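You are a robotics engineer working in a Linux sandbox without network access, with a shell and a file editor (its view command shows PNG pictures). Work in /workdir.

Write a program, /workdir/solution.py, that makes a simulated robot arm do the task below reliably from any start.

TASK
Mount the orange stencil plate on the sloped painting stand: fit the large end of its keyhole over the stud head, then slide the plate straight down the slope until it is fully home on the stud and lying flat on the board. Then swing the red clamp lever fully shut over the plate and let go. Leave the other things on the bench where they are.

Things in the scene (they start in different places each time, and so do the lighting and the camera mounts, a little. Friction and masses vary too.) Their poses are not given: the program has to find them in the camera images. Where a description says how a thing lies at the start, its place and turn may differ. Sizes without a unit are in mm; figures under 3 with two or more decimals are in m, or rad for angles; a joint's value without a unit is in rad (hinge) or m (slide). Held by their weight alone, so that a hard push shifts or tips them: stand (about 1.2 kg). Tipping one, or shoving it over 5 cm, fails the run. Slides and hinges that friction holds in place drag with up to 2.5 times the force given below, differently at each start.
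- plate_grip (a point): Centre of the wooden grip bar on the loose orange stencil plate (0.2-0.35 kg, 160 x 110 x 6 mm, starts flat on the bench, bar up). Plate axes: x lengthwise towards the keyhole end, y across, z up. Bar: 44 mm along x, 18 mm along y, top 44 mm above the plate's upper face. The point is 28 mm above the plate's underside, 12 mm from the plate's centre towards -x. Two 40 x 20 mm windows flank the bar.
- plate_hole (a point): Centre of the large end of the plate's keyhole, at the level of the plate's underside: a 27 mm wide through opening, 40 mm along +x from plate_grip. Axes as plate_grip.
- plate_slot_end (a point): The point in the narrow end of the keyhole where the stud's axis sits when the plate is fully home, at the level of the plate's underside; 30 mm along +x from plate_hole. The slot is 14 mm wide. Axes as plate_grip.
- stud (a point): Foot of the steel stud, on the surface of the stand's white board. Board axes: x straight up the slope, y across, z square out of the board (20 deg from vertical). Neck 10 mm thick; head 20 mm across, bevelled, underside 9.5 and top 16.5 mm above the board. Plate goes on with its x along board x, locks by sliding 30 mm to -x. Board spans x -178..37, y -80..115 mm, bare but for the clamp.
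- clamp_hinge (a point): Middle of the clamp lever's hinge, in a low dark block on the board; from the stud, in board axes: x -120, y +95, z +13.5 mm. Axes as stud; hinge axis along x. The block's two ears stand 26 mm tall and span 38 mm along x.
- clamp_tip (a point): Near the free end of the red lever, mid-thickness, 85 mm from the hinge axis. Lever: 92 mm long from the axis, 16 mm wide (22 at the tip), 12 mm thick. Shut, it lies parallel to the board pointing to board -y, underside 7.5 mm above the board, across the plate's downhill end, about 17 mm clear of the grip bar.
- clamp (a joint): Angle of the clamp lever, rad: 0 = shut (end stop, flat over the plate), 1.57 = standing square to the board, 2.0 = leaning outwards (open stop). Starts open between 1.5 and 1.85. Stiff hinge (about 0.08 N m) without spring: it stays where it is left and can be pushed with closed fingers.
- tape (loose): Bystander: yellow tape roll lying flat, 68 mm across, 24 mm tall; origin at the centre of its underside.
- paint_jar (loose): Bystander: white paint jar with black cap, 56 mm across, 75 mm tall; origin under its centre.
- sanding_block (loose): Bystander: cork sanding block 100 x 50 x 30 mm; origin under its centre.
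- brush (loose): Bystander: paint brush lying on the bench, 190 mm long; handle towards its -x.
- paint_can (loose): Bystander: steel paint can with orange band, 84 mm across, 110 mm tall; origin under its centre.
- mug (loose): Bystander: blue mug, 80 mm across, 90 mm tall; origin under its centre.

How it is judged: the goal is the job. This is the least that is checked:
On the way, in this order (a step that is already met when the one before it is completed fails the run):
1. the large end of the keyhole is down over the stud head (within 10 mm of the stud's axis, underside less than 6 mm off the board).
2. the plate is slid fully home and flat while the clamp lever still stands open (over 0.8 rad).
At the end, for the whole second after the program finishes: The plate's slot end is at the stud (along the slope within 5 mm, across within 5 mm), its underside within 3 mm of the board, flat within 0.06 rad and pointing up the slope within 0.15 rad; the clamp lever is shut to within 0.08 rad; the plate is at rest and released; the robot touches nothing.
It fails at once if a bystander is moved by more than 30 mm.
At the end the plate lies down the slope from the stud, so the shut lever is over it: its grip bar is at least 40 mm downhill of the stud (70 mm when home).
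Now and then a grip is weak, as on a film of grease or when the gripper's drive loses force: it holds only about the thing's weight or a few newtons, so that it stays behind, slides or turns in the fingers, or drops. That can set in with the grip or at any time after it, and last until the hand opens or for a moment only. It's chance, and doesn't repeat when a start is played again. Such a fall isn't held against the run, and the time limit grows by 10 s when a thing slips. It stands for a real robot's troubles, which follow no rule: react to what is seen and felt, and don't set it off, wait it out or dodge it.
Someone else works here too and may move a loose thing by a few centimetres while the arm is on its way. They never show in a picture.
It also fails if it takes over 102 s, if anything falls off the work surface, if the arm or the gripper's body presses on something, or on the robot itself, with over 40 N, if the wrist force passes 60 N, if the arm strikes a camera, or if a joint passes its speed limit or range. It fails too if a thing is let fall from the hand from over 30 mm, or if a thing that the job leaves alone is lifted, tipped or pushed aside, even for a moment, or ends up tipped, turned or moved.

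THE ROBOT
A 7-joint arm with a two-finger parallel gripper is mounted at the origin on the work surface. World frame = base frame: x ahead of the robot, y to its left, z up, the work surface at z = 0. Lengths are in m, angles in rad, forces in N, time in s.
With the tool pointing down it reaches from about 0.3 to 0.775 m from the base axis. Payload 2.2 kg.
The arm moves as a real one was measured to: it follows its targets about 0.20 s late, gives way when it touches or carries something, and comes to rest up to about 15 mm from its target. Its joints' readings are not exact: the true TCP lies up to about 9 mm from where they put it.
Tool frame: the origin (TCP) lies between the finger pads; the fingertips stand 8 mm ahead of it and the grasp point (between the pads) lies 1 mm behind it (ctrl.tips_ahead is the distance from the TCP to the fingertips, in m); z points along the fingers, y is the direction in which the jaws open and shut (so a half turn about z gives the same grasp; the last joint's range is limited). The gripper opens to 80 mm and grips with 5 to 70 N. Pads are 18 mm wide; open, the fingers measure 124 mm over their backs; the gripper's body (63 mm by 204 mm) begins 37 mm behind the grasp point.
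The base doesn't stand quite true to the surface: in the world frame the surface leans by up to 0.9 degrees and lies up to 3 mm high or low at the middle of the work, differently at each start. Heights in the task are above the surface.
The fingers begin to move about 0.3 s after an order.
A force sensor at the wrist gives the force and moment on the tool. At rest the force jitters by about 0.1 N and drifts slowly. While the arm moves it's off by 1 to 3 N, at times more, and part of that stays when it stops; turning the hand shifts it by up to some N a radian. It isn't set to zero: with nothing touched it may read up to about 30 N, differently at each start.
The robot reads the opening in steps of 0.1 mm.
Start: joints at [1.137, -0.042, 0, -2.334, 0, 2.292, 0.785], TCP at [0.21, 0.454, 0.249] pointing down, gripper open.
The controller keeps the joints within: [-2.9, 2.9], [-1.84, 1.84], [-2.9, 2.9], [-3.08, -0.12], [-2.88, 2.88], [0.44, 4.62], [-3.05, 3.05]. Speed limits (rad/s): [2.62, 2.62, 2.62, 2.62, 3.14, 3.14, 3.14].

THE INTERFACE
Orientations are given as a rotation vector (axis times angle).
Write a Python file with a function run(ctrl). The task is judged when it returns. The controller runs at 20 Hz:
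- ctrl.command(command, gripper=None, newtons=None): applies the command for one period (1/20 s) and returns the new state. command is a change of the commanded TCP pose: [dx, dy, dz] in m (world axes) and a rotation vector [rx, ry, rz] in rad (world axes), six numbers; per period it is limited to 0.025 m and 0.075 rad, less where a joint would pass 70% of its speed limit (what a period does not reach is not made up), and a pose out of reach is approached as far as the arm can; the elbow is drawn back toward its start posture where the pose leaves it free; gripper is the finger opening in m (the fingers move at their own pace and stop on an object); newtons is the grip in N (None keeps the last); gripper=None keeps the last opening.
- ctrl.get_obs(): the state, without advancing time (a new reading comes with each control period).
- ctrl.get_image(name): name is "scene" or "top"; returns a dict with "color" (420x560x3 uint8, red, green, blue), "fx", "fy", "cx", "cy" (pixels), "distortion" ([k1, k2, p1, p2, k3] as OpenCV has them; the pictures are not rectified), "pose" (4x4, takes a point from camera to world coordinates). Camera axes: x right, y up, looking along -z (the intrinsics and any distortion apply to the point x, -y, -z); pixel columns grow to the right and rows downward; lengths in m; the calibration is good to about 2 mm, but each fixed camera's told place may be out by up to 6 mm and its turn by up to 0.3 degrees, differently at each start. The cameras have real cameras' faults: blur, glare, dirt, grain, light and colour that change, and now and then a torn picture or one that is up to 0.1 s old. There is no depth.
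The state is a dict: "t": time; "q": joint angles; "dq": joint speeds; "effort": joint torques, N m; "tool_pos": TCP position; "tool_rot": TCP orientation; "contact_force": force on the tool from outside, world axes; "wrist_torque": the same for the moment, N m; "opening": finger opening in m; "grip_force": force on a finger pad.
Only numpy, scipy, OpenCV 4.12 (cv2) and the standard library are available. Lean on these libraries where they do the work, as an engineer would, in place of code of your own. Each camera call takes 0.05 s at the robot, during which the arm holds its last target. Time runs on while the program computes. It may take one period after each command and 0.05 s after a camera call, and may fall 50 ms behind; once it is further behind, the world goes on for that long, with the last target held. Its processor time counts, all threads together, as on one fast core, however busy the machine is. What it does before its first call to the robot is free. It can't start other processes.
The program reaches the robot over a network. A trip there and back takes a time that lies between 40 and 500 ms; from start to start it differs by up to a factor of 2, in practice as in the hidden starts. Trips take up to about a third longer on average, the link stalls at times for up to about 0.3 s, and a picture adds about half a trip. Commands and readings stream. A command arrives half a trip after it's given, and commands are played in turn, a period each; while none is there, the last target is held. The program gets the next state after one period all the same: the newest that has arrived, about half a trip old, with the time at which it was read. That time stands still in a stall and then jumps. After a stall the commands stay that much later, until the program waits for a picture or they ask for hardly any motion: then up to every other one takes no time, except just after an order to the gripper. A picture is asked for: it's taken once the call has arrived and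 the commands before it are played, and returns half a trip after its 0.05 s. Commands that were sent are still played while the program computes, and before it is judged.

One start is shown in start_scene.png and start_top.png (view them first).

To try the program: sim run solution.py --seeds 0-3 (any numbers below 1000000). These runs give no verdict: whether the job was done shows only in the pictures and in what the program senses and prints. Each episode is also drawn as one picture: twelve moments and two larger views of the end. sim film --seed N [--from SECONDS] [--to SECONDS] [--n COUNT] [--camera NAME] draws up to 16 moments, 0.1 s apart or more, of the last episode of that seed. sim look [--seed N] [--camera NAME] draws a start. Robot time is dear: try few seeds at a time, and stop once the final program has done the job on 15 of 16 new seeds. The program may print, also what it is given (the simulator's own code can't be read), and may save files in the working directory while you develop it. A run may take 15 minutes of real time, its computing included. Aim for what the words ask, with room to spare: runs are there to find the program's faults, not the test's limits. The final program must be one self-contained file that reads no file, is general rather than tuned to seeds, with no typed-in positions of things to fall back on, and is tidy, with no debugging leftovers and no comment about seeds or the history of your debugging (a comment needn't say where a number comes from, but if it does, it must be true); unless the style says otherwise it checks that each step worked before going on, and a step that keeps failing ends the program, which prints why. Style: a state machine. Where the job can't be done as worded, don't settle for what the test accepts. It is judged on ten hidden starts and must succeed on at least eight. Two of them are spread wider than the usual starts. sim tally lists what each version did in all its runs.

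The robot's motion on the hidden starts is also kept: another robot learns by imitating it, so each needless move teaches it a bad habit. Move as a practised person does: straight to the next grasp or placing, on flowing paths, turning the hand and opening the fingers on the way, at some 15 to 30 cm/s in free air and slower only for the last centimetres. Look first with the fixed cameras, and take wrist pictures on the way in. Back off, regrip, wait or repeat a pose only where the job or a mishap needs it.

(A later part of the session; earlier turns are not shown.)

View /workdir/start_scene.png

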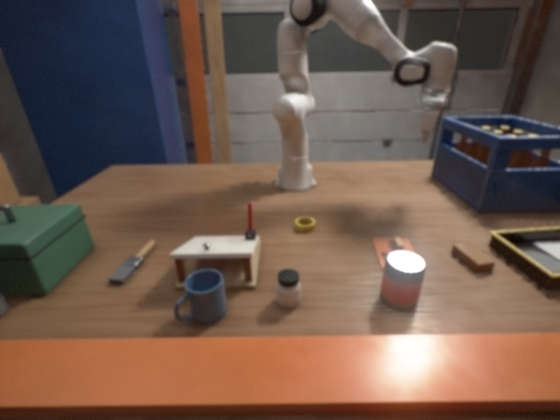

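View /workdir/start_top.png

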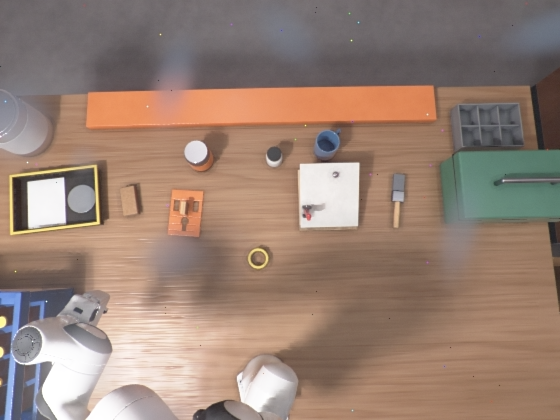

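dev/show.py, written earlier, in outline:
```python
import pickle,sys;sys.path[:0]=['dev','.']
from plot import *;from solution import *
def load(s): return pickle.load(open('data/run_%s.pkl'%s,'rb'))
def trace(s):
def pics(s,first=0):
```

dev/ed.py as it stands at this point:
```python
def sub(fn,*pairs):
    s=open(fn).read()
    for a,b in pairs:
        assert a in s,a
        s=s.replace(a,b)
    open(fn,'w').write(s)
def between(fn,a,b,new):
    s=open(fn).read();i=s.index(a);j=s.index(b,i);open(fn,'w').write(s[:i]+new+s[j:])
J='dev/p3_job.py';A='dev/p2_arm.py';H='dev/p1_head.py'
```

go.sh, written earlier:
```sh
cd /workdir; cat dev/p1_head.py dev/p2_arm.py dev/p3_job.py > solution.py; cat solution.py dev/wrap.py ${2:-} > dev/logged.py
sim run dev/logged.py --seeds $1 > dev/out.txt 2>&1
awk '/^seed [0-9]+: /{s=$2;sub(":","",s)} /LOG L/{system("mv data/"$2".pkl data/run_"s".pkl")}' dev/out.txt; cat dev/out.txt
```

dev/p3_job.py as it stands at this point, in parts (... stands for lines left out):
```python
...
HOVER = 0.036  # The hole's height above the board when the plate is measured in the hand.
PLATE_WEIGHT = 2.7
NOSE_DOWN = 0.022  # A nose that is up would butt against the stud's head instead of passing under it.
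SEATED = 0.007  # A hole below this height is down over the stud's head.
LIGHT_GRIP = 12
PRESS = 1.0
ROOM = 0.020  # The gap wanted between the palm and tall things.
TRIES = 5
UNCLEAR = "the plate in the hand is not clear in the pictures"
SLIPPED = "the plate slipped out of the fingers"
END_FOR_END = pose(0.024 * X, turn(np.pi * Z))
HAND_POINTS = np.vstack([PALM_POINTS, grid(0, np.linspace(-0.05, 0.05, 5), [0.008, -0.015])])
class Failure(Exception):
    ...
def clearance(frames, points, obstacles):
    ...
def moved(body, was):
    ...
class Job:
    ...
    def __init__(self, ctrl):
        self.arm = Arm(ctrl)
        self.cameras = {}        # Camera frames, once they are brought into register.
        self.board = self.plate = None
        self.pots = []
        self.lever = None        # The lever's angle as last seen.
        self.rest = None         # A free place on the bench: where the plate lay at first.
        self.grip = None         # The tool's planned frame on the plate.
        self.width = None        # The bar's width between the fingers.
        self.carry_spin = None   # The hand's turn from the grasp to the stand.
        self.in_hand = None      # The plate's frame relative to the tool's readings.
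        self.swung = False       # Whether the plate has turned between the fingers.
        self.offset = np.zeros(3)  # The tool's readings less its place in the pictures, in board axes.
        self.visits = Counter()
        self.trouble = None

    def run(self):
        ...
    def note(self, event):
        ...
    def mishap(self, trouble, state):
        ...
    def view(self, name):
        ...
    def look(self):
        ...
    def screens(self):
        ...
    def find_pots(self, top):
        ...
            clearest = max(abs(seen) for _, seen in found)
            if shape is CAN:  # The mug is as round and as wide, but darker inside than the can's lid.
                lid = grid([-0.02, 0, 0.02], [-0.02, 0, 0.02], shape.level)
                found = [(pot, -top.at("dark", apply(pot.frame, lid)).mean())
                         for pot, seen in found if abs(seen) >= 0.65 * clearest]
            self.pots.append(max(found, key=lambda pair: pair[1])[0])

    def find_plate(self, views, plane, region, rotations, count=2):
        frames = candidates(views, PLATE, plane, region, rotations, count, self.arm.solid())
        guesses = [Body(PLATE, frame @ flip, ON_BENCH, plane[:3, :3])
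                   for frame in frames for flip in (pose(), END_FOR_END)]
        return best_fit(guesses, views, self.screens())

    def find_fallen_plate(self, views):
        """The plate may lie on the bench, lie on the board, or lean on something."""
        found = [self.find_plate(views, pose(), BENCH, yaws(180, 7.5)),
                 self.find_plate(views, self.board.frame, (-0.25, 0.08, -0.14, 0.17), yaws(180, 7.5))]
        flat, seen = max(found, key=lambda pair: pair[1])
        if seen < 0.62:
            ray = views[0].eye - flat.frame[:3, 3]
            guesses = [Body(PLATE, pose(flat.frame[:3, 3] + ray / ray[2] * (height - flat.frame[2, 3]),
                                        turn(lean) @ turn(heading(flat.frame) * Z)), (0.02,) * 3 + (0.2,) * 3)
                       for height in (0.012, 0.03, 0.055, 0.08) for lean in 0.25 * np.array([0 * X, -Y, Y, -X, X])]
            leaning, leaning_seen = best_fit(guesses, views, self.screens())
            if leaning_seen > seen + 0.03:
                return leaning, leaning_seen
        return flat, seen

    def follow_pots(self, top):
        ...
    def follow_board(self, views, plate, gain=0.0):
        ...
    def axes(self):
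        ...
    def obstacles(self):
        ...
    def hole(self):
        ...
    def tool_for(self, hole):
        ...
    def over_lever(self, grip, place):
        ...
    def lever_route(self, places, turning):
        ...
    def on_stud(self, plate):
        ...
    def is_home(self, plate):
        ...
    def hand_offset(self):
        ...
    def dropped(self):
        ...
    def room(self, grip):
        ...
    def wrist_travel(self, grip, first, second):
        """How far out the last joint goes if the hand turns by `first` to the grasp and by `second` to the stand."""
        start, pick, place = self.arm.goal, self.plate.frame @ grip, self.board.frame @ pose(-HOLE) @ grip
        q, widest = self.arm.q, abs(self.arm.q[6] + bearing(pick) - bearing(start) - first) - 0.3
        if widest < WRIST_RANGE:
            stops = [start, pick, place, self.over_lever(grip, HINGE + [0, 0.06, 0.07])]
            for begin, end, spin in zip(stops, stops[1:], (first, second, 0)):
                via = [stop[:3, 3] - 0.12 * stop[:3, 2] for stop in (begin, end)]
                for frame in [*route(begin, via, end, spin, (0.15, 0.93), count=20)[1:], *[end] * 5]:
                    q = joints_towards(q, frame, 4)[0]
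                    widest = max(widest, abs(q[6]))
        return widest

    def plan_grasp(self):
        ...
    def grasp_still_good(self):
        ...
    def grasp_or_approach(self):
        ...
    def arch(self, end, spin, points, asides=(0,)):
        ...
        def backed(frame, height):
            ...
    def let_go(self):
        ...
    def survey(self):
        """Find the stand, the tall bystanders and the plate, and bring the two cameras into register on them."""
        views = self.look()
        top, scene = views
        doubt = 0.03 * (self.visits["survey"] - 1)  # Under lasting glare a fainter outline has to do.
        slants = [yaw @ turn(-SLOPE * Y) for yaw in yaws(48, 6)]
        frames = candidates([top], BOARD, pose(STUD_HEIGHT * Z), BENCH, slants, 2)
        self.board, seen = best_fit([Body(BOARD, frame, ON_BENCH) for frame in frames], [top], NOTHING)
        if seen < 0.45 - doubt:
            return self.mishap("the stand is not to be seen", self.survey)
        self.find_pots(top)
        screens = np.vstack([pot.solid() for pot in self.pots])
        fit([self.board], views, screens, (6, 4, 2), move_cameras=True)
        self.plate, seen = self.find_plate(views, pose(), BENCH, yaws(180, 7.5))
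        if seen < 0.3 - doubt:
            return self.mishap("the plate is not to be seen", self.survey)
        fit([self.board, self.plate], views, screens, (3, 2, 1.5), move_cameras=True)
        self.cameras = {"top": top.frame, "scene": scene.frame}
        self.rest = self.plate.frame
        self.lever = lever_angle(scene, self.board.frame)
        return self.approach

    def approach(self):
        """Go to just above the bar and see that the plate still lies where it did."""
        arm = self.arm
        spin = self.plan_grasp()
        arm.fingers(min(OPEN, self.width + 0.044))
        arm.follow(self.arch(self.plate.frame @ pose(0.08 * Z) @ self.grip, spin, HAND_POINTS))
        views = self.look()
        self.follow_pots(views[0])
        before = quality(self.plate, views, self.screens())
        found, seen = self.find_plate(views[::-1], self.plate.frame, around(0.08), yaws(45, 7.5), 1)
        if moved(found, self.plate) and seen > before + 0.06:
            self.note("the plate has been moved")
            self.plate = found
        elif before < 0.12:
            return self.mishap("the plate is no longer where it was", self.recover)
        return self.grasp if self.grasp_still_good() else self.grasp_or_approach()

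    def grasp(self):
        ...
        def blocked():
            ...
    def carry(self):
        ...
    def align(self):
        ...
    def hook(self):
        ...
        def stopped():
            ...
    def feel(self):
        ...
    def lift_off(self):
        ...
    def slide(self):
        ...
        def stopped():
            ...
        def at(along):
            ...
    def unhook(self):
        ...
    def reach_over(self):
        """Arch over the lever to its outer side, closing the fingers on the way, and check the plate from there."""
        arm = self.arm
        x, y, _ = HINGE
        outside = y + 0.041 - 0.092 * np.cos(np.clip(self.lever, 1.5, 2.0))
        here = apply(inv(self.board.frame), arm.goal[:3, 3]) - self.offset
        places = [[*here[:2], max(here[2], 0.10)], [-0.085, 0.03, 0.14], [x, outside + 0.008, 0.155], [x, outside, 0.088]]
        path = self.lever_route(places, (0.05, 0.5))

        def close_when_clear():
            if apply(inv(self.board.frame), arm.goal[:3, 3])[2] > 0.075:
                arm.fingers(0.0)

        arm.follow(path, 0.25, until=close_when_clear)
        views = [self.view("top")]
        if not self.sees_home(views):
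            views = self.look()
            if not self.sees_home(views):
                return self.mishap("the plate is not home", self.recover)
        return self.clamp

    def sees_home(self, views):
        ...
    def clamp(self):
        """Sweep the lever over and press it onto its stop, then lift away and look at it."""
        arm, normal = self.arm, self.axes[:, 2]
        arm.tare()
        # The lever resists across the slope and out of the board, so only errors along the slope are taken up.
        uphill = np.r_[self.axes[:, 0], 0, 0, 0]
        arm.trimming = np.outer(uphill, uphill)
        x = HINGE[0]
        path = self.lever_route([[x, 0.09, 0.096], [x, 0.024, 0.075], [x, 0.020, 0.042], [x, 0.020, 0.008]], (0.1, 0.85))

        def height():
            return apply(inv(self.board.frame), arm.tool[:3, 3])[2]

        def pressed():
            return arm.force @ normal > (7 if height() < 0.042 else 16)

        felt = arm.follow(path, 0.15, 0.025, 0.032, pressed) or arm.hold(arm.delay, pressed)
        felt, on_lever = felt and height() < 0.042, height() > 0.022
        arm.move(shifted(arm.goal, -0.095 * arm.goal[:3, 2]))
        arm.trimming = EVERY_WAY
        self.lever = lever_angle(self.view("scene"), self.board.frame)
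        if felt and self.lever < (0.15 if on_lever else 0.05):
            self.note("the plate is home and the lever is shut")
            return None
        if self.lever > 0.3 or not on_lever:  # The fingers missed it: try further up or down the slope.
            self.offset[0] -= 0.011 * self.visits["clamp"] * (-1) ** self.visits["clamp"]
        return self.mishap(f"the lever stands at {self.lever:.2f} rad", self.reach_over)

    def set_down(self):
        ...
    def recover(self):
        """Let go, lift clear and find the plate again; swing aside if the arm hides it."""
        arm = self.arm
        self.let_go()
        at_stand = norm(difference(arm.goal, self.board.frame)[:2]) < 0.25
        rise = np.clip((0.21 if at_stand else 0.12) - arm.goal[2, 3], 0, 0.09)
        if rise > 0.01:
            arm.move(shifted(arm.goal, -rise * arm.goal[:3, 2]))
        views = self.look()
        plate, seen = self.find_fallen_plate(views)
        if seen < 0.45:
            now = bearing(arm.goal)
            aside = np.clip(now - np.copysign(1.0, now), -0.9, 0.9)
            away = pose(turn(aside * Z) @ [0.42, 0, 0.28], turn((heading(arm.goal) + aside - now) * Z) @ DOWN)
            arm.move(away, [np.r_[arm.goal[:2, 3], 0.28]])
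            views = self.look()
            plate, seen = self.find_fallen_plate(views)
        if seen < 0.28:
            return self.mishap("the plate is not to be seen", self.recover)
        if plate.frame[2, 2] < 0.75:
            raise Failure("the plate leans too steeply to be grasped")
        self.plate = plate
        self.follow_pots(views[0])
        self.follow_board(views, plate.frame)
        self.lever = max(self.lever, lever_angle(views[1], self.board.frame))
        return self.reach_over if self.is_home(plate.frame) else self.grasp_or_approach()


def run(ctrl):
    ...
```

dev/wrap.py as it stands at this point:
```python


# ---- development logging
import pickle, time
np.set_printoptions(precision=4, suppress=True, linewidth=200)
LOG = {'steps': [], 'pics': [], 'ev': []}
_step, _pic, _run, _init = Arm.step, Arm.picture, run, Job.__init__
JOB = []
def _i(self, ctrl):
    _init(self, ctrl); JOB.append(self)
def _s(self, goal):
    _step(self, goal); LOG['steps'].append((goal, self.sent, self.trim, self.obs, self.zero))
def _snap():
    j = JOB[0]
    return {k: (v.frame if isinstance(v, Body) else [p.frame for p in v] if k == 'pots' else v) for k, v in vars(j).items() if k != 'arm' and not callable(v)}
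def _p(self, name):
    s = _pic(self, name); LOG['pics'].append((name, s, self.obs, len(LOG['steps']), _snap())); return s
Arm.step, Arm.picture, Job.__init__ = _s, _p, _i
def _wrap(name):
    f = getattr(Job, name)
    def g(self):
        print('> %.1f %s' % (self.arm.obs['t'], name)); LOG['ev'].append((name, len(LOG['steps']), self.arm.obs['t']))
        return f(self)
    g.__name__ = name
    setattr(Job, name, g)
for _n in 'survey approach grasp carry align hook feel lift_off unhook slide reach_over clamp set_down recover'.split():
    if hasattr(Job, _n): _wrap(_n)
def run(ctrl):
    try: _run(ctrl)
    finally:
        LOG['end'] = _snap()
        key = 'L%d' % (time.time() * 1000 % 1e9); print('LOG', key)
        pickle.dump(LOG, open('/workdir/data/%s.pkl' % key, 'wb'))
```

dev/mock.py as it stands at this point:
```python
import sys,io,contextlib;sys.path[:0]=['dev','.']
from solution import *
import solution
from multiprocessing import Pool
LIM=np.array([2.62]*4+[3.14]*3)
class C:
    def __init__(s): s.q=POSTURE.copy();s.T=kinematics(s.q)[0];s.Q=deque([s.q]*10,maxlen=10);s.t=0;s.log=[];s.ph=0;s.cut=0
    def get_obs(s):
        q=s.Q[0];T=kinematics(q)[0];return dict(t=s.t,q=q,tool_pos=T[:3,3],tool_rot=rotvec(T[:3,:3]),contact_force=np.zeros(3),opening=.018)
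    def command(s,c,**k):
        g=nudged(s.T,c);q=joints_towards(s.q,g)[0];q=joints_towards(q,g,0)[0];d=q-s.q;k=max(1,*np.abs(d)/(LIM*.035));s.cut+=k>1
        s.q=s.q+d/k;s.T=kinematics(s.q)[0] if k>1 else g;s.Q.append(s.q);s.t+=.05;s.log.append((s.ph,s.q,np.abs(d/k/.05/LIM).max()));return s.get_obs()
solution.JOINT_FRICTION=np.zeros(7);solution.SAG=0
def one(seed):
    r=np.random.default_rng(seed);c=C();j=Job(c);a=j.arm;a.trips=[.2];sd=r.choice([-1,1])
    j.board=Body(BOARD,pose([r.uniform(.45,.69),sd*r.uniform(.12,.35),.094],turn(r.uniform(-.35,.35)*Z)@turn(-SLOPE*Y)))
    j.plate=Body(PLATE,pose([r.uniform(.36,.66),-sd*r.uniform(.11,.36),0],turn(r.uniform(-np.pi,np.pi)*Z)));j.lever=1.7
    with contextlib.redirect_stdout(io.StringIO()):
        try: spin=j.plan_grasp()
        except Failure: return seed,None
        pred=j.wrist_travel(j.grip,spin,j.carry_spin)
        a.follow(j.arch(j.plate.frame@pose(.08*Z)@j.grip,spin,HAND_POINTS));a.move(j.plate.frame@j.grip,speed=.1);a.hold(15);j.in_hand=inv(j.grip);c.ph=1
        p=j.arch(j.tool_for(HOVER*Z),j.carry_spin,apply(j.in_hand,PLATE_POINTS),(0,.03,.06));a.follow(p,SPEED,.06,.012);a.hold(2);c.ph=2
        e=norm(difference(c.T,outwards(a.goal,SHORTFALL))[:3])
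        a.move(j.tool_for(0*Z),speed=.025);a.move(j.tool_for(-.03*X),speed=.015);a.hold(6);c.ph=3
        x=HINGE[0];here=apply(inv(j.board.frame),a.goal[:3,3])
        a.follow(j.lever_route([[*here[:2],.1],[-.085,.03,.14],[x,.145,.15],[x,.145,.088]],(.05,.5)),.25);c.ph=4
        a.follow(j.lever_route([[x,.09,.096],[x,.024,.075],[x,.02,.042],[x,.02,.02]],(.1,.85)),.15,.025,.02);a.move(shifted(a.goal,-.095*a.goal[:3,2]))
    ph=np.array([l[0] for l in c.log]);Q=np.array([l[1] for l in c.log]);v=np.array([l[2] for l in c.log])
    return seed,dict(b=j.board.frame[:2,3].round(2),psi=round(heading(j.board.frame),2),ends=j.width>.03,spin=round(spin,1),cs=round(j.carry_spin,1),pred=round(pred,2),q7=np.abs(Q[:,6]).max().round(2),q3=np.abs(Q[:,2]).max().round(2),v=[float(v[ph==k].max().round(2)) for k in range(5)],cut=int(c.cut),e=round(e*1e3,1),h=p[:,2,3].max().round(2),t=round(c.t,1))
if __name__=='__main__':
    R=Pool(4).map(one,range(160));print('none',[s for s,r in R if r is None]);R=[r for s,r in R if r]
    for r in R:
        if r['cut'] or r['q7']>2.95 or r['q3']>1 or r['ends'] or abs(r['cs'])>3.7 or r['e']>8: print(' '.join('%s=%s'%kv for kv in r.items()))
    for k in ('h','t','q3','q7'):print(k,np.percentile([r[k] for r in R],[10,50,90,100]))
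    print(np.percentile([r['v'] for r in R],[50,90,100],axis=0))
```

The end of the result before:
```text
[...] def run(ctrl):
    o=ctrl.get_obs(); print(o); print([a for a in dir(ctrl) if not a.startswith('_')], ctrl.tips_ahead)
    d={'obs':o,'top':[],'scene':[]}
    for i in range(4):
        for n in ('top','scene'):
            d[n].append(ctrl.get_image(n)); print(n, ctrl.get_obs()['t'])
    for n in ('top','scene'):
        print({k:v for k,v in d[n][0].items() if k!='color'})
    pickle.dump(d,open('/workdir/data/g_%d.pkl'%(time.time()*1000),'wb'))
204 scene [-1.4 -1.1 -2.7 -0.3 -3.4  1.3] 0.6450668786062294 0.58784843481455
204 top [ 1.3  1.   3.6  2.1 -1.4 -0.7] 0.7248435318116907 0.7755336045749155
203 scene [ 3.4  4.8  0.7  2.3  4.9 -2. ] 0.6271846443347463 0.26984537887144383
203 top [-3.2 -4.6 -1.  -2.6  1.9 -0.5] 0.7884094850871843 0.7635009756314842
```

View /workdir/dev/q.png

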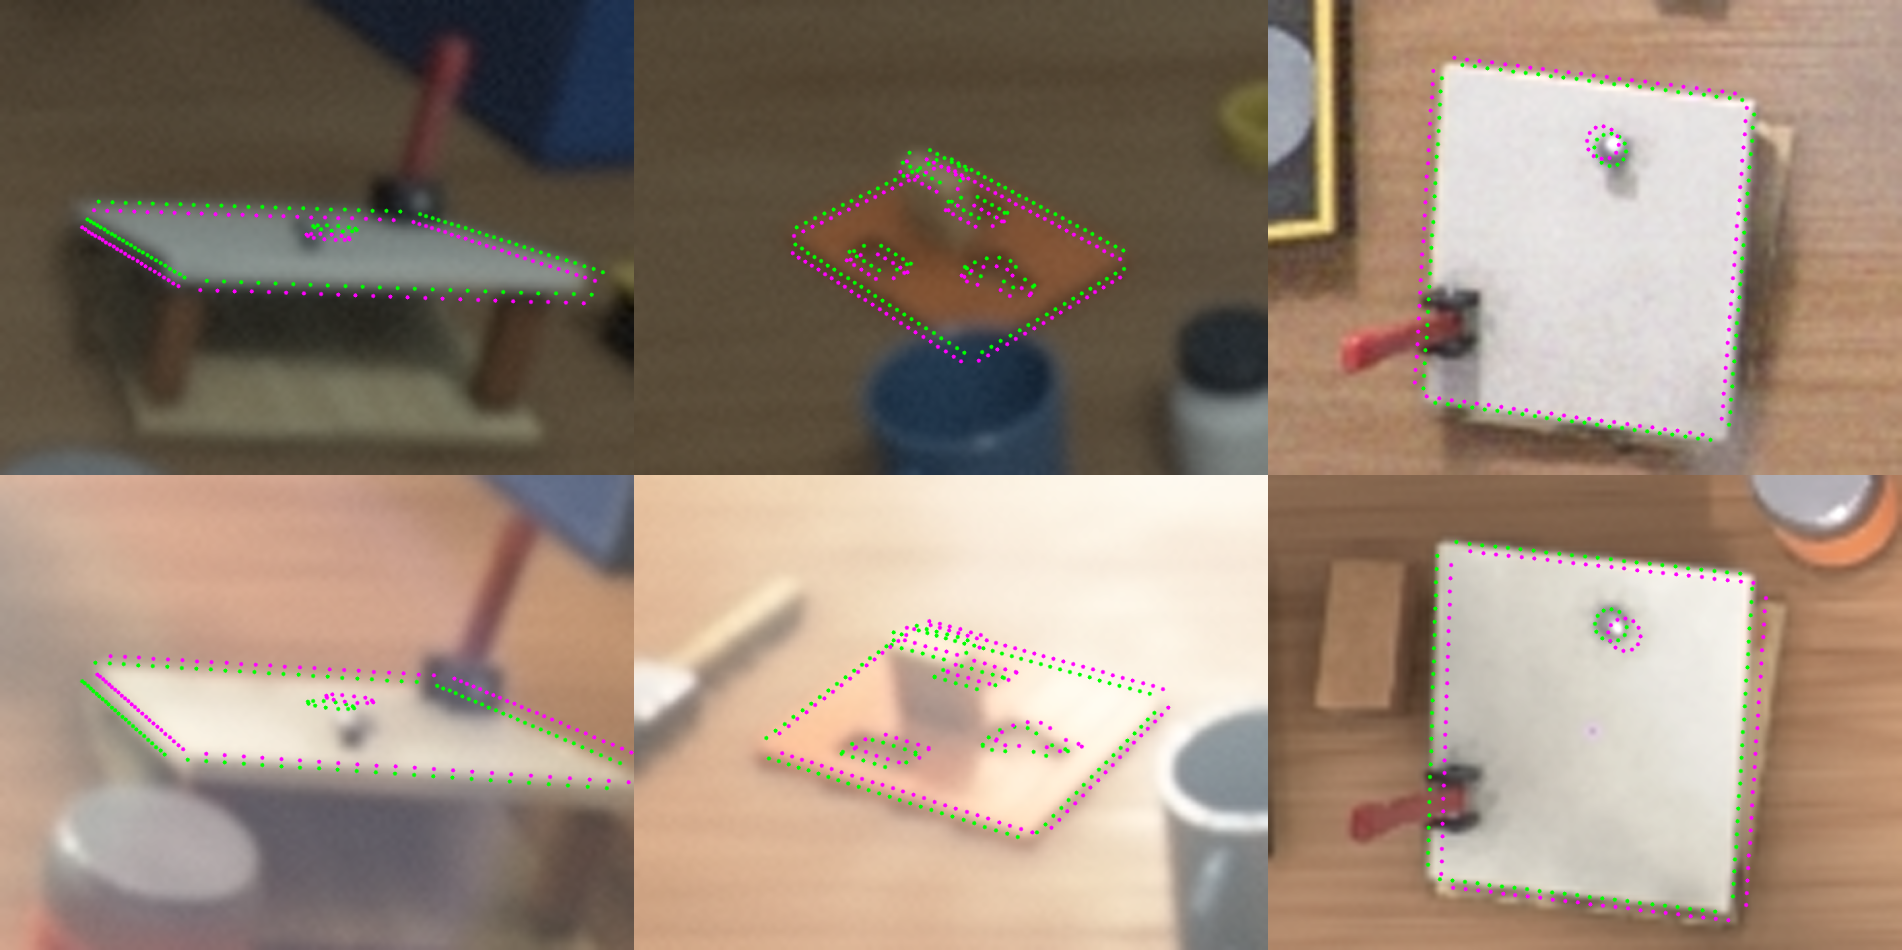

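```bash
cd /workdir && cat > /tmp/sl.py <<'E'
import sys;sys.path[:0]=['dev','.']
from show import *
np.set_printoptions(precision=3,suppress=True,linewidth=200)
class Fake(Arm):
    def __init__(s,o): s.obs=o
L=load(203);E=L['end'];ims=[]
truth=Body(PLATE,E['plate'])
for k in (2,4,6):
  for j,p in enumerate(L['pics'][k:k+2]):
    v=View(p[1],E['cameras'][p[0]]);scr=Fake(p[2]).solid();old=Body(PLATE,L['pics'][2][4]['plate']);bad=Body(PLATE,L['pics'][4][4]['plate'])
    print(p[0],p[2]['t'],[(len(v.clarity(b,scr)),round(quality(b,[v],scr),2)) for b in (old,bad,truth)],difference(bad.frame,truth.frame),difference(old.frame,truth.frame))
    c=v.outline(truth,NOTHING)[2][:,0].mean(0).astype(int)-[60,45];im=cv2.resize(p[1]['color'][c[1]:c[1]+90,c[0]:c[0]+120,::-1],(480*2,360*2),interpolation=cv2.INTER_CUBIC)
    for b,col in ((truth,(0,255,0)),(bad,(255,0,255))):
        sh,_,px,*_=v.outline(b,scr)
        for u,h in zip(px[:,0],sh):cv2.circle(im,tuple(((u-c+.5)*8).astype(int)),4 if h else 1,col,-1)
    ims.append(cv2.resize(im,None,fx=.66,fy=.66,interpolation=cv2.INTER_AREA))
tile([ims[i] for i in (0,2,4,1,3,5)],'dev/q.png',3)
print('seed stand lever(top) lever(scene) Fy_max Fz_max')
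for s in [*range(7,41),103,203,204]:
    L=load(s);ev=L['ev'];ks=[i for i,e in enumerate(ev) if e[0]=='clamp']
    if not ks: continue
    sn=L['pics'][2][4];B=sn['board'];p=[p for p in L['pics'] if p[0]=='top'][0];top=View(p[1],sn['cameras']['top'])
    A=np.arange(1.3,2.1,.02);R=[top.at('red',apply(B,lever_points(a,[.07,.08,.087]))).mean()-top.at('red',apply(B,lever_points(a,[.085])+np.outer([.011,.015],[0,np.sin(a),np.cos(a)]))).mean() for a in A]
    i=ev[ks[0]][1];S=L['steps'][i:i+60];h=np.array([apply(inv(B),x[3]['tool_pos']) for x in S]);F=np.array([np.array(x[3]['contact_force'])-x[4] for x in S])@B[:3,:3];m=h[:,1]>.08
    print(s,B[:2,3],'%.2f'%heading(B),'%.2f %.2f'%(A[np.argmax(R)],sn['lever']),'Fy %.1f Fz %.1f'%(F[m,1].max(),F[m,2].max()),'z0 %.3f'%h[0,2])
E
python /tmp/sl.py
```

View /workdir/dev/q.png

```text
scene 6.0167 [(115, np.float64(-0.03)), (114, np.float64(0.22)), (113, np.float64(0.32))] [-0.023 -0.043  0.002  0.09  -0.165 -3.12 ] [ 0.01  -0.019  0.006  0.093  0.061  0.004]
top 6.4667 [(0, np.float64(0.0)), (40, np.float64(0.23)), (4, np.float64(-0.17))] [-0.023 -0.043  0.002  0.09  -0.165 -3.12 ] [ 0.01  -0.019  0.006  0.093  0.061  0.004]
scene 12.9917 [(115, np.float64(-0.04)), (118, np.float64(0.26)), (113, np.float64(0.32))] [-0.023 -0.043  0.002  0.09  -0.165 -3.12 ] [ 0.01  -0.019  0.006  0.093  0.061  0.004]
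top 13.4417 [(2, np.float64(0.05)), (0, np.float64(0.0)), (19, np.float64(0.6))] [-0.023 -0.043  0.002  0.09  -0.165 -3.12 ] [ 0.01  -0.019  0.006  0.093  0.061  0.004]
scene 17.9 [(115, np.float64(-0.03)), (118, np.float64(0.24)), (113, np.float64(0.34))] [-0.023 -0.043  0.002  0.09  -0.165 -3.12 ] [ 0.01  -0.019  0.006  0.093  0.061  0.004]
top 18.3583 [(140, np.float64(-0.14)), (137, np.float64(0.23)), (140, np.float64(0.78))] [-0.023 -0.043  0.002  0.09  -0.165 -3.12 ] [ 0.01  -0.019  0.006  0.093  0.061  0.004]
seed stand lever(top) lever(scene) Fy_max Fz_max
7 [ 0.642 -0.175] -0.14 1.66 1.66 Fy 1.5 Fz 1.8 z0 0.082
8 [0.554 0.273] 0.14 1.72 1.88 Fy 3.8 Fz 3.5 z0 0.085
9 [ 0.547 -0.258] 0.14 1.64 1.60 Fy 3.5 Fz 1.0 z0 0.085
10 [0.617 0.185] -0.18 1.90 1.90 Fy 3.3 Fz 6.0 z0 0.085
11 [0.553 0.311] -0.24 1.78 1.84 Fy 4.0 Fz 1.5 z0 0.084
12 [ 0.662 -0.207] -0.17 1.84 1.86 Fy 3.8 Fz 4.5 z0 0.084
13 [ 0.537 -0.289] -0.12 1.86 1.84 Fy 6.0 Fz 8.1 z0 0.086
14 [ 0.568 -0.321] 0.18 1.72 1.70 Fy 3.7 Fz -0.2 z0 0.087
15 [0.515 0.274] -0.23 1.88 1.80 Fy 4.0 Fz 4.4 z0 0.085
16 [ 0.623 -0.24 ] -0.07 1.84 1.78 Fy 2.7 Fz 3.1 z0 0.082
17 [0.536 0.163] -0.07 1.52 1.54 Fy 2.9 Fz 0.7 z0 0.085
18 [ 0.576 -0.183] -0.21 1.56 1.50 Fy 2.2 Fz -0.2 z0 0.082
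19 [ 0.575 -0.223] -0.22 1.84 1.92 Fy 3.0 Fz 7.4 z0 0.083
20 [ 0.607 -0.364] 0.02 1.72 1.64 Fy 2.3 Fz 0.0 z0 0.083
21 [0.602 0.31 ] -0.21 1.78 1.62 Fy 3.7 Fz 4.2 z0 0.085
22 [ 0.623 -0.132] 0.07 1.70 1.70 Fy 2.8 Fz 1.9 z0 0.087
23 [0.521 0.221] -0.20 1.70 1.62 Fy 3.3 Fz 2.4 z0 0.084
24 [ 0.622 -0.281] 0.00 1.78 1.78 Fy 4.1 Fz 3.8 z0 0.083
25 [0.64  0.206] -0.06 1.60 1.54 Fy 3.7 Fz 1.4 z0 0.082
26 [0.661 0.172] 0.10 1.60 1.64 Fy 3.5 Fz 1.2 z0 0.082
27 [ 0.591 -0.179] -0.09 1.86 1.86 Fy 4.2 Fz 5.5 z0 0.085
28 [0.658 0.269] -0.23 1.82 1.76 Fy 4.1 Fz 3.1 z0 0.083
29 [0.662 0.24 ] -0.11 1.60 1.50 Fy 2.2 Fz 2.4 z0 0.083
30 [0.613 0.27 ] 0.05 1.76 1.70 Fy 3.1 Fz 1.2 z0 0.083
31 [ 0.551 -0.33 ] -0.01 1.66 1.58 Fy 2.4 Fz 0.2 z0 0.085
32 [ 0.616 -0.252] -0.09 1.68 1.66 Fy 3.2 Fz 0.8 z0 0.084
33 [ 0.617 -0.196] -0.12 1.66 1.66 Fy 3.4 Fz 0.5 z0 0.081
34 [0.489 0.15 ] 0.08 1.90 1.80 Fy 4.7 Fz 5.4 z0 0.084
35 [ 0.621 -0.333] 0.23 1.80 1.78 Fy 2.5 Fz 1.0 z0 0.082
36 [0.519 0.238] -0.05 1.58 1.48 Fy 2.2 Fz 0.3 z0 0.083
37 [ 0.624 -0.286] 0.11 1.56 1.46 Fy 1.8 Fz 8.6 z0 0.117
38 [0.63  0.199] 0.07 1.72 1.64 Fy 1.1 Fz 1.8 z0 0.084
39 [ 0.64  -0.264] -0.10 1.76 1.80 Fy 2.6 Fz 1.8 z0 0.081
40 [ 0.531 -0.293] -0.21 1.74 1.54 Fy 2.0 Fz 2.9 z0 0.084
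103 [ 0.506 -0.332] 0.18 1.66 1.62 Fy 2.1 Fz 2.3 z0 0.083
203 [0.636 0.306] -0.14 1.86 2.02 Fy 3.5 Fz 4.1 z0 0.081
204 [0.565 0.356] -0.14 1.78 1.52 Fy 3.4 Fz 4.7 z0 0.093
```

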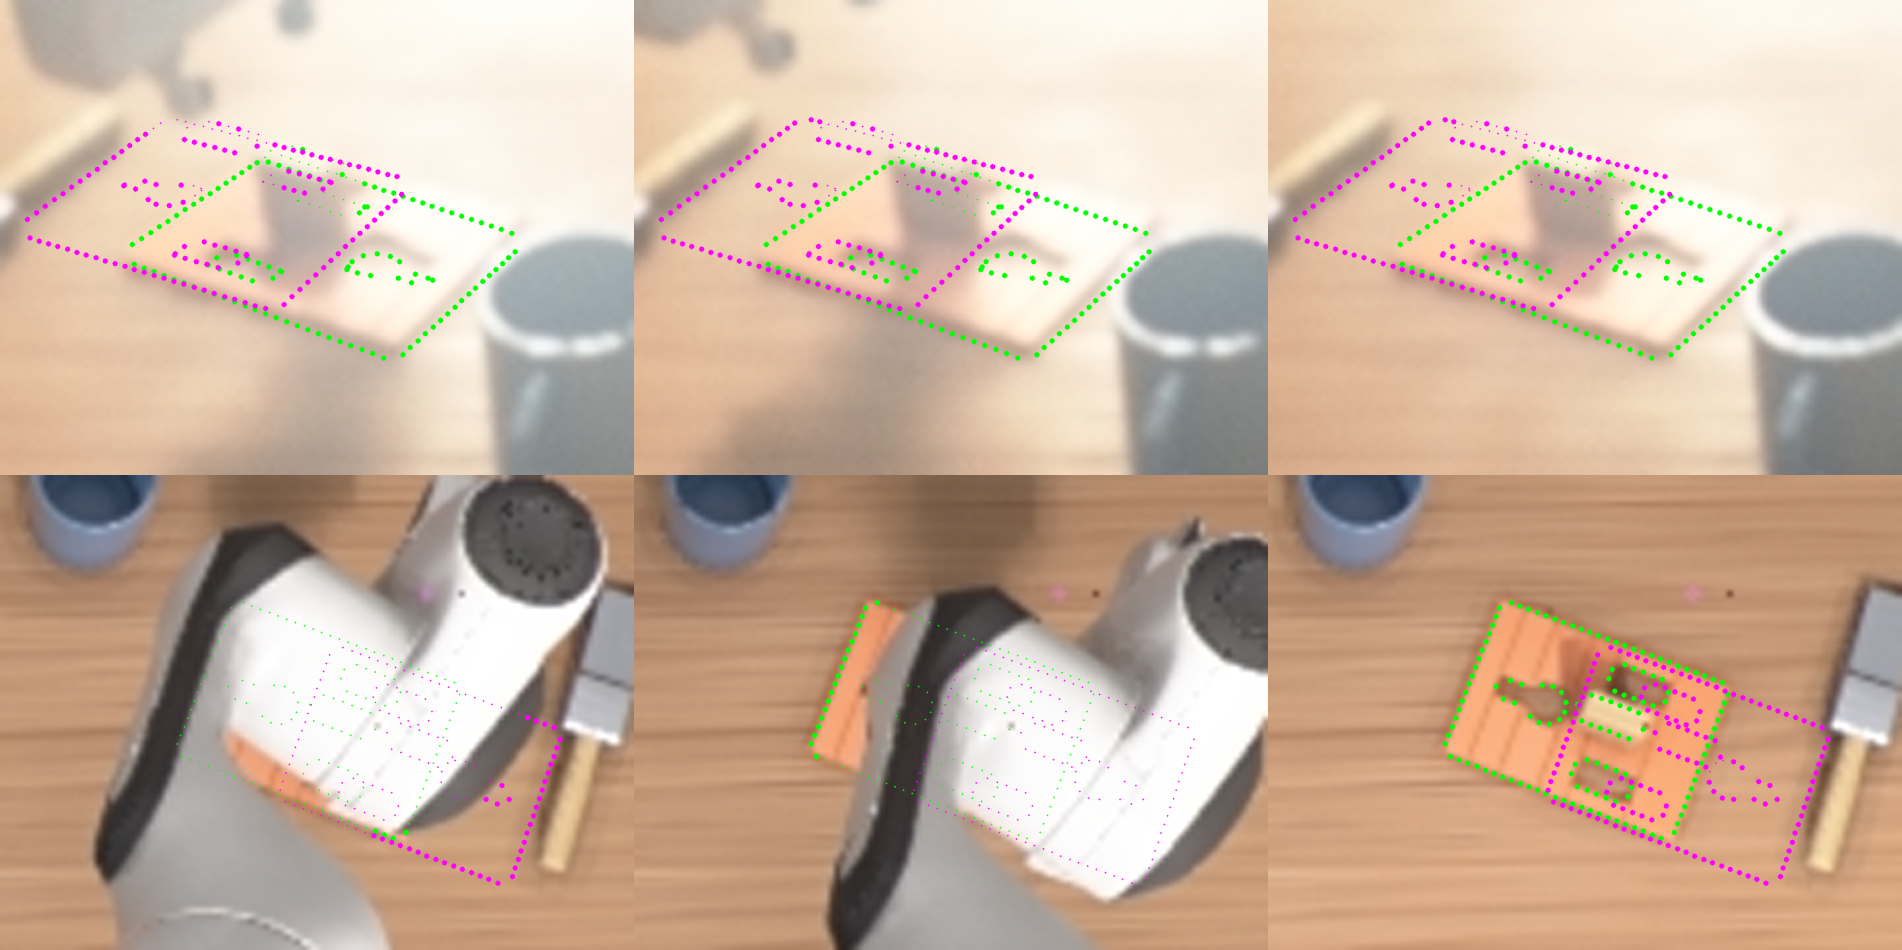

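```bash
cd /workdir && cat > /tmp/s2.py <<'E'
import sys,time;sys.path[:0]=['dev','.']
from show import *
from multiprocessing import Pool
np.set_printoptions(precision=3,suppress=True,linewidth=200)
class Fake(Arm):
    def __init__(s,o): s.obs=o
def one(s):
    L=load(s);P=L['pics'];sn=P[2][4]
    if len(P)<5 or P[2][0]!='scene': return None
    truth=P[4][4]['plate']
    if s==203:
        b=Body(PLATE,pose([.5933,-.3008,0],turn(1.162*Z)));fit([b],[View(P[7][1],sn['cameras']['top'])],NOTHING);truth=b.frame
    sc,top=[View(p[1],sn['cameras'][p[0]]) for p in P[2:4]];arm=Fake(P[3][2]).solid()
    scr=np.vstack([arm,BOARD.solid(sn['board'])]+[sh.solid(f) for sh,f in zip((CAN,MUG,JAR),sn.get('pots',[]))])
    r=np.random.default_rng(s);out=[]
    for k in range(6):
        a=r.uniform(0,6.3);d=r.uniform(.015,.04)*(k>0);prior=nudged(truth,np.r_[d*np.cos(a),d*np.sin(a),0,0,0,r.uniform(-.1,.1)*(k>0)])
        if s==203 and k==1: prior=sn['plate']
        row=[]
        for flips,count,reach,yaw in (((pose(),END_FOR_END),1,.08,45),((pose(),),1,.08,45),((pose(),),3,.08,45),((pose(),),3,.06,30)):
            t=time.time();V=[sc,top];fr=candidates(V,PLATE,prior,around(reach),yaws(yaw,7.5),count,arm)
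            b,q=best_fit([Body(PLATE,f@fl,ON_BENCH,prior[:3,:3]) for f in fr for fl in flips],V,scr)
            e=difference(b.frame,truth);row.append((norm(e[:2])*1e3,abs(e[5]),q,time.time()-t))
        out.append(row)
    return s,np.array(out),quality(Body(PLATE,truth),[sc,top],scr),len(top.clarity(Body(PLATE,truth),scr))
if __name__=='__main__':
  for r in Pool(4).map(one,[*range(16,41),103,203,204]):
    if r: s,o,q,n=r;print(s,'truth q %.2f n %d'%(q,n),' | '.join('%4.1fmm %.2frad q>%.2f %.2fs'%(o[:,v,0].max(),o[:,v,1].max(),o[:,v,2].min(),o[:,v,3].mean()) for v in range(4)))
    if r and s==203: print(o[:,:,:3].reshape(6,-1))
E
OMP_NUM_THREADS=1 python /tmp/s2.py
```

```text
16 truth q 0.51 n 46 89.3mm 0.17rad q>0.13 0.07s | 89.3mm 0.17rad q>0.13 0.06s |  0.6mm 0.01rad q>0.51 0.08s |  0.8mm 0.01rad q>0.51 0.07s
17 truth q 0.48 n 8  1.5mm 0.01rad q>0.48 0.07s |  1.5mm 0.01rad q>0.48 0.05s |  1.5mm 0.07rad q>0.48 0.08s |  1.4mm 0.01rad q>0.49 0.07s
18 truth q 0.53 n 34  0.3mm 0.00rad q>0.53 0.08s |  0.3mm 0.00rad q>0.53 0.06s |  1.3mm 0.02rad q>0.54 0.09s |  1.3mm 0.02rad q>0.53 0.06s
19 truth q 0.59 n 47  0.3mm 0.01rad q>0.59 0.06s |  0.3mm 0.01rad q>0.59 0.06s |  0.7mm 0.02rad q>0.59 0.08s |  0.7mm 0.02rad q>0.59 0.07s
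20 truth q 0.60 n 0  0.7mm 0.00rad q>0.60 0.07s |  0.7mm 0.00rad q>0.60 0.06s |  0.7mm 0.00rad q>0.60 0.08s |  0.7mm 0.00rad q>0.60 0.07s
21 truth q 0.59 n 0  0.5mm 0.01rad q>0.59 0.07s |  0.5mm 0.01rad q>0.59 0.06s |  1.0mm 0.01rad q>0.59 0.08s |  1.0mm 0.01rad q>0.59 0.07s
22 truth q 0.70 n 17  0.2mm 0.00rad q>0.70 0.07s |  0.2mm 0.00rad q>0.70 0.06s |  0.2mm 0.00rad q>0.70 0.08s |  0.2mm 0.00rad q>0.70 0.07s
23 truth q 0.61 n 7  0.2mm 0.01rad q>0.61 0.07s |  0.2mm 0.01rad q>0.61 0.06s |  0.2mm 0.01rad q>0.61 0.08s |  0.5mm 0.01rad q>0.61 0.07s
24 truth q 0.65 n 49  0.1mm 0.00rad q>0.64 0.07s |  0.1mm 0.00rad q>0.64 0.06s |  0.4mm 0.01rad q>0.64 0.08s |  0.4mm 0.01rad q>0.64 0.07s
25 truth q 0.59 n 0  1.6mm 0.01rad q>0.58 0.07s |  1.6mm 0.01rad q>0.58 0.05s |  2.2mm 0.01rad q>0.58 0.08s |  2.2mm 0.01rad q>0.58 0.07s
26 truth q 0.64 n 0  1.4mm 0.01rad q>0.64 0.07s |  1.4mm 0.01rad q>0.64 0.06s |  2.1mm 0.01rad q>0.64 0.09s |  2.1mm 0.01rad q>0.64 0.07s
27 truth q 0.68 n 6  0.7mm 0.00rad q>0.68 0.07s |  0.7mm 0.00rad q>0.68 0.06s |  0.7mm 0.00rad q>0.68 0.08s |  0.7mm 0.00rad q>0.68 0.06s
28 truth q 0.69 n 0  1.6mm 0.00rad q>0.69 0.07s |  1.6mm 0.00rad q>0.69 0.06s |  0.5mm 0.00rad q>0.69 0.09s |  0.3mm 0.00rad q>0.69 0.07s
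29 truth q 0.65 n 0  2.1mm 0.01rad q>0.65 0.07s |  2.1mm 0.01rad q>0.65 0.06s |  3.1mm 0.02rad q>0.65 0.08s |  3.1mm 0.02rad q>0.65 0.07s
30 truth q 0.60 n 0  2.2mm 0.00rad q>0.60 0.07s |  2.2mm 0.00rad q>0.60 0.06s |  2.2mm 0.00rad q>0.60 0.08s |  3.1mm 0.01rad q>0.60 0.07s
31 truth q 0.57 n 27  0.2mm 0.00rad q>0.57 0.07s |  0.2mm 0.00rad q>0.57 0.06s |  0.2mm 0.00rad q>0.57 0.08s |  0.2mm 0.00rad q>0.57 0.06s
32 truth q 0.70 n 38  0.5mm 0.00rad q>0.69 0.07s |  0.5mm 0.00rad q>0.69 0.06s |  0.5mm 0.00rad q>0.69 0.09s |  0.5mm 0.00rad q>0.69 0.07s
33 truth q 0.70 n 65  0.1mm 0.00rad q>0.70 0.07s |  0.1mm 0.00rad q>0.70 0.06s |  0.1mm 0.00rad q>0.70 0.09s |  0.1mm 0.00rad q>0.70 0.07s
34 truth q 0.65 n 3  0.8mm 0.00rad q>0.65 0.07s |  0.8mm 0.00rad q>0.65 0.06s |  0.8mm 0.00rad q>0.65 0.09s |  0.8mm 0.00rad q>0.65 0.07s
35 truth q 0.71 n 42  0.1mm 0.00rad q>0.71 0.07s |  0.1mm 0.00rad q>0.71 0.06s |  0.1mm 0.00rad q>0.71 0.09s |  0.1mm 0.00rad q>0.71 0.07s
36 truth q 0.68 n 0  1.3mm 0.00rad q>0.68 0.08s |  1.3mm 0.00rad q>0.68 0.06s |  2.1mm 0.01rad q>0.68 0.08s |  2.1mm 0.01rad q>0.68 0.07s
37 truth q 0.60 n 34  1.8mm 0.00rad q>0.59 0.08s |  1.8mm 0.00rad q>0.59 0.06s |  1.8mm 0.00rad q>0.59 0.08s |  2.9mm 0.02rad q>0.59 0.07s
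38 truth q 0.66 n 20  0.2mm 0.00rad q>0.66 0.07s |  0.2mm 0.00rad q>0.66 0.06s |  0.2mm 0.00rad q>0.66 0.09s |  0.2mm 0.00rad q>0.66 0.07s
39 truth q 0.70 n 45  0.1mm 0.00rad q>0.70 0.07s |  0.1mm 0.00rad q>0.70 0.06s |  0.9mm 0.01rad q>0.70 0.09s |  0.9mm 0.01rad q>0.70 0.07s
40 truth q 0.71 n 60  0.2mm 0.00rad q>0.71 0.08s |  0.2mm 0.00rad q>0.71 0.06s |  0.2mm 0.00rad q>0.71 0.08s |  0.2mm 0.00rad q>0.71 0.07s
103 truth q 0.61 n 58  0.2mm 0.00rad q>0.60 0.07s |  0.2mm 0.00rad q>0.60 0.06s |  0.2mm 0.00rad q>0.60 0.08s |  0.2mm 0.00rad q>0.60 0.07s
203 truth q 0.14 n 4 49.1mm 3.14rad q>0.23 0.07s | 72.5mm 0.01rad q>0.22 0.06s | 74.9mm 0.16rad q>0.23 0.09s | 74.9mm 0.16rad q>0.23 0.07s
[[48.984  3.141  0.232 72.377  0.006  0.22  73.086  0.115  0.246 73.086  0.115  0.246]
 [48.908  3.136  0.237 72.158  0.004  0.228 72.864  0.113  0.25  72.864  0.113  0.25 ]
 [49.008  3.141  0.231 72.362  0.009  0.221 74.902  0.154  0.227 74.902  0.154  0.227]
 [49.084  3.139  0.232 72.443  0.007  0.22  74.054  0.131  0.243 74.054  0.131  0.243]
 [49.008  3.14   0.23  72.469  0.002  0.217 74.84   0.155  0.233 74.84   0.155  0.233]
 [48.986  3.141  0.233 72.364  0.001  0.217 73.536  0.117  0.248 74.074  0.13   0.243]]
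204 truth q 0.57 n 8  0.9mm 0.01rad q>0.57 0.07s |  0.9mm 0.01rad q>0.57 0.06s |  0.9mm 0.01rad q>0.57 0.09s |  0.9mm 0.01rad q>0.57 0.07s
```

```bash
cd /workdir && python - <<'E'
import sys
sys.path.insert(0,'dev')
from ed import *
sub(J,
("        self.lever = None        # The lever's angle as last seen.\n",""),
("        self.lever = lever_angle(scene, self.board.frame)\n",""),
("def find_plate(self, views, plane, region, rotations, count=2):","def find_plate(self, views, plane, region, rotations, count=2, flips=(pose(), END_FOR_END)):"),
('''        guesses = [Body(PLATE, frame @ flip, ON_BENCH, plane[:3, :3])
                   for frame in frames for flip in (pose(), END_FOR_END)]
''','''        guesses = [Body(PLATE, frame @ flip, ON_BENCH, plane[:3, :3]) for frame in frames for flip in flips]
'''),
("            if leaning_seen > seen + 0.03:\n","            if leaning_seen > seen + 0.03 and apply(leaning.frame, PLATE_POINTS)[:, 2].min() > -0.012:\n"),
("around(0.08), yaws(45, 7.5), 1)","around(0.08), yaws(45, 7.5), 3, [pose()])"),
("seen > before + 0.06:","seen > max(0.35, before + 0.06):"),
('''        elif before < 0.12:
            return self.mishap("the plate is no longer where it was", self.recover)
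''','''        elif max(before, seen) < 0.35 and self.visits["approach"] == 1:
            return self.mishap("the plate is not clear under the hand", self.look_from_aside)
'''),
('''        x, y, _ = HINGE
        outside = y + 0.041 - 0.092 * np.cos(np.clip(self.lever, 1.5, 2.0))
''',''),
("        places = [[*here[:2], max(here[2], 0.10)], [-0.085, 0.03, 0.14], [x, outside + 0.008, 0.155], [x, outside, 0.088]]\n",
 "        places = [[*here[:2], max(here[2], 0.10)], [-0.085, 0.03, 0.14], BEHIND_LEVER + [0, 0.004, 0.065], BEHIND_LEVER]\n"),
("TRIES = 5\n","BEHIND_LEVER = np.array([HINGE[0], 0.168, 0.088])  # In the board's frame; clear of the lever even at its open stop.\nTRIES = 5\n"),
("self.over_lever(grip, HINGE + [0, 0.06, 0.07])","self.over_lever(grip, BEHIND_LEVER)"),
("        self.lever = lever_angle(self.view(\"scene\"), self.board.frame)","        lever = lever_angle(self.view(\"scene\"), self.board.frame)"),
("felt and self.lever <","felt and lever <"),("if self.lever > 0.3","if lever > 0.3"),("{self.lever:.2f}","{lever:.2f}"),
('''        """Let go, lift clear and find the plate again; swing aside if the arm hides it."""''','''        """Let go, lift clear and find the plate again."""'''),
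)
between(J,"        if seen < 0.45:\n            now","\n\ndef run",'''        return self.resume(plate, views) if seen > 0.45 else self.look_from_aside

    def look_from_aside(self):
        """Swing the arm out of the top camera's way and find the plate."""
        arm = self.arm
        now = bearing(arm.goal)
        aside = np.clip(now - np.copysign(1.0, now), -0.9, 0.9)
        away = pose(turn(aside * Z) @ [0.42, 0, 0.28], turn((heading(arm.goal) + aside - now) * Z) @ DOWN)
        arm.move(away, [np.r_[arm.goal[:2, 3], 0.28]])
        views = self.look()
        plate, seen = self.find_fallen_plate(views)
        if seen < 0.28:
            return self.mishap("the plate is not to be seen", self.look_from_aside)
        return self.resume(plate, views)

    def resume(self, plate, views):
        """Take stock after a mishap and choose the state to go on with."""
        if plate.frame[2, 2] < 0.75:
            raise Failure("the plate leans too steeply to be grasped")
        self.plate = plate
        self.follow_pots(views[0])
        self.follow_board(views, plate.frame)
        return self.reach_over if self.is_home(plate.frame) else self.grasp_or_approach()
''')
E
grep -n "self.lever\b" dev/p3_job.py; sed -i 's/set_down recover/set_down recover look_from_aside/' dev/wrap.py; sed -i 's/\[x,.145,.15\],\[x,.145,.088\]/[x,.172,.153],[x,.168,.088]/' dev/mock.py; bash dev/go.sh 203-204 dev/inj_p.py; python dev/mock.py | tail; python dev/show.py 203 204
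```

```text
seed 203: ran (34.99 s, 2.19 s of it while the program computed)
  peaks (forces smoothed over 0.04 s; joint_speed as a share of its limit): {'wrist_N': 13.29, 'joint_speed': 0.5}; upsets: ['plate was moved 23 mm at 5.2 s']
  printed:
    > 0.0 survey
    > 0.8 approach
    room [np.float64(0.15), np.float64(0.087), np.float64(0.15), np.float64(0.087)] [array([0.7324, 0.1961]), array([ 0.7478, -0.132 ]), array([0.6468, 0.0563])] [ 0.6033 -0.32    0.0002] 1.1665069775761627
    grasp 0.018 0.02951540325052182 -1.3025889065812024
    6.4 s: the plate is not clear under the hand
    > 6.4 look_from_aside
    room [np.float64(0.136), np.float64(0.081), np.float64(0.136), np.float64(0.081)] [array([0.7293, 0.1886]), array([ 0.7478, -0.132 ]), array([0.6468, 0.0563])] [ 0.5921 -0.2999 -0.    ] 1.1688618980731451
    grasp 0.018 -0.9976450795030178 -1.3055669460577441
    > 10.4 approach
    room [np.float64(0.136), np.float64(0.081), np.float64(0.136), np.float64(0.081)] [array([0.7293, 0.1886]), array([ 0.7478, -0.132 ]), array([0.6468, 0.0563])] [ 0.5921 -0.2999 -0.    ] 1.1688618980731451
    grasp 0.018 -0.9976450795030178 -1.3055669460577441
    > 15.2 grasp
    > 17.2 carry
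    > 20.9 align
    held [-0.0116  0.0038  0.0028 -0.0099  0.02   -0.031 ] 0.45 [0.72, 0.31]
    held [-0.0119  0.0005  0.0071 -0.0065  0.0894  0.0053] 0.49 [0.73, 0.36]
    > 22.0 hook
      hole [ 0.0024  0.0012 -0.0029] [-0.5629 -0.1555  3.4177]
    > 24.4 slide
      hole [-0.0318  0.0039 -0.0032] [5.5726 1.7352 2.4413]
    > 26.9 reach_over
    > 29.5 clamp
    33.6 s: the plate is home and the lever is shut
    LOG L223416322
seed 204: ran (24.67 s, 1.07 s of it while the program computed)
  peaks (forces smoothed over 0.04 s; joint_speed as a share of its limit): {'wrist_N': 13.25, 'joint_speed': 0.49}
  printed:
    > 0.0 survey
    > 0.8 approach
    room [np.float64(0.121), np.float64(0.098), np.float64(0.121), np.float64(0.098)] [array([0.7822, 0.1597]), array([ 0.7423, -0.1595]), array([ 0.6961, -0.049 ])] [ 0.5068 -0.2018 -0.0005] 0.7785223582473936
    grasp 0.018 -0.3584716162435013 -0.9144865548394843
    > 5.8 grasp
    > 7.9 carry
    > 11.3 align
    held [-0.0029  0.0043 -0.0096 -0.0059 -0.0062  0.0041] 0.6 [0.73, 0.49]
    held [-0.0028  0.0048 -0.0103 -0.0066 -0.0202 -0.0049] 0.59 [0.73, 0.49]
    > 12.4 hook
      hole [0.0005 0.0007 0.001 ] [-0.3954 -0.7143  3.3551]
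    > 14.5 slide
      hole [-0.0329  0.0022 -0.0002] [5.578  0.5864 2.166 ]
    > 16.9 reach_over
    > 19.4 clamp
    23.2 s: the plate is home and the lever is shut
    LOG L223405961
seed 203 drawn, picture: /workdir/pics/film_81_203.png
seed 204 drawn, picture: /workdir/pics/film_81_204.png
2 run
b=[ 0.46 -0.18] psi=0.11 ends=False spin=-0.9 cs=-0.2 pred=0.88 q7=0.91 q3=0.55 v=[0.21, 0.44, 0.07, 0.36, 0.7] cut=1 e=5.9 h=0.2 t=18.5
b=[ 0.48 -0.27] psi=0.32 ends=True spin=-1.3 cs=2.0 pred=2.51 q7=2.46 q3=0.38 v=[0.27, 0.5, 0.06, 0.36, 0.28] cut=0 e=5.8 h=0.2 t=18.5
b=[ 0.65 -0.2 ] psi=0.1 ends=True spin=-1.4 cs=1.9 pred=1.55 q7=1.64 q3=0.3 v=[0.26, 0.5, 0.03, 0.32, 0.24] cut=0 e=5.4 h=0.25 t=17.8
h [0.19 0.19 0.25 0.3 ]
t [17.3  18.5  20.02 42.1 ]
q3 [0.28  0.51  0.741 1.96 ]
q7 [0.969 1.79  2.543 2.92 ]
[[0.33  0.33  0.04  0.345 0.27 ]
 [0.5   0.51  0.06  0.351 0.35 ]
 [0.5   0.52  0.21  0.63  0.7  ]]
[('survey', 0, 0.0), ('approach', 0, 0.775), ('look_from_aside', 77, 6.4), ('approach', 137, 10.4333), ('grasp', 193, 15.1667), ('carry', 232, 17.225), ('align', 305, 20.875), ('hook', 305, 21.9833), ('slide', 349, 24.375), ('reach_over', 399, 26.8917), ('clamp', 438, 29.5)]
[('survey', 0, 0.0), ('approach', 0, 0.85), ('grasp', 67, 5.7917), ('carry', 106, 7.8583), ('align', 175, 11.2917), ('hook', 175, 12.3667), ('slide', 212, 14.4667), ('reach_over', 262, 16.95), ('clamp', 299, 19.4417)]
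```

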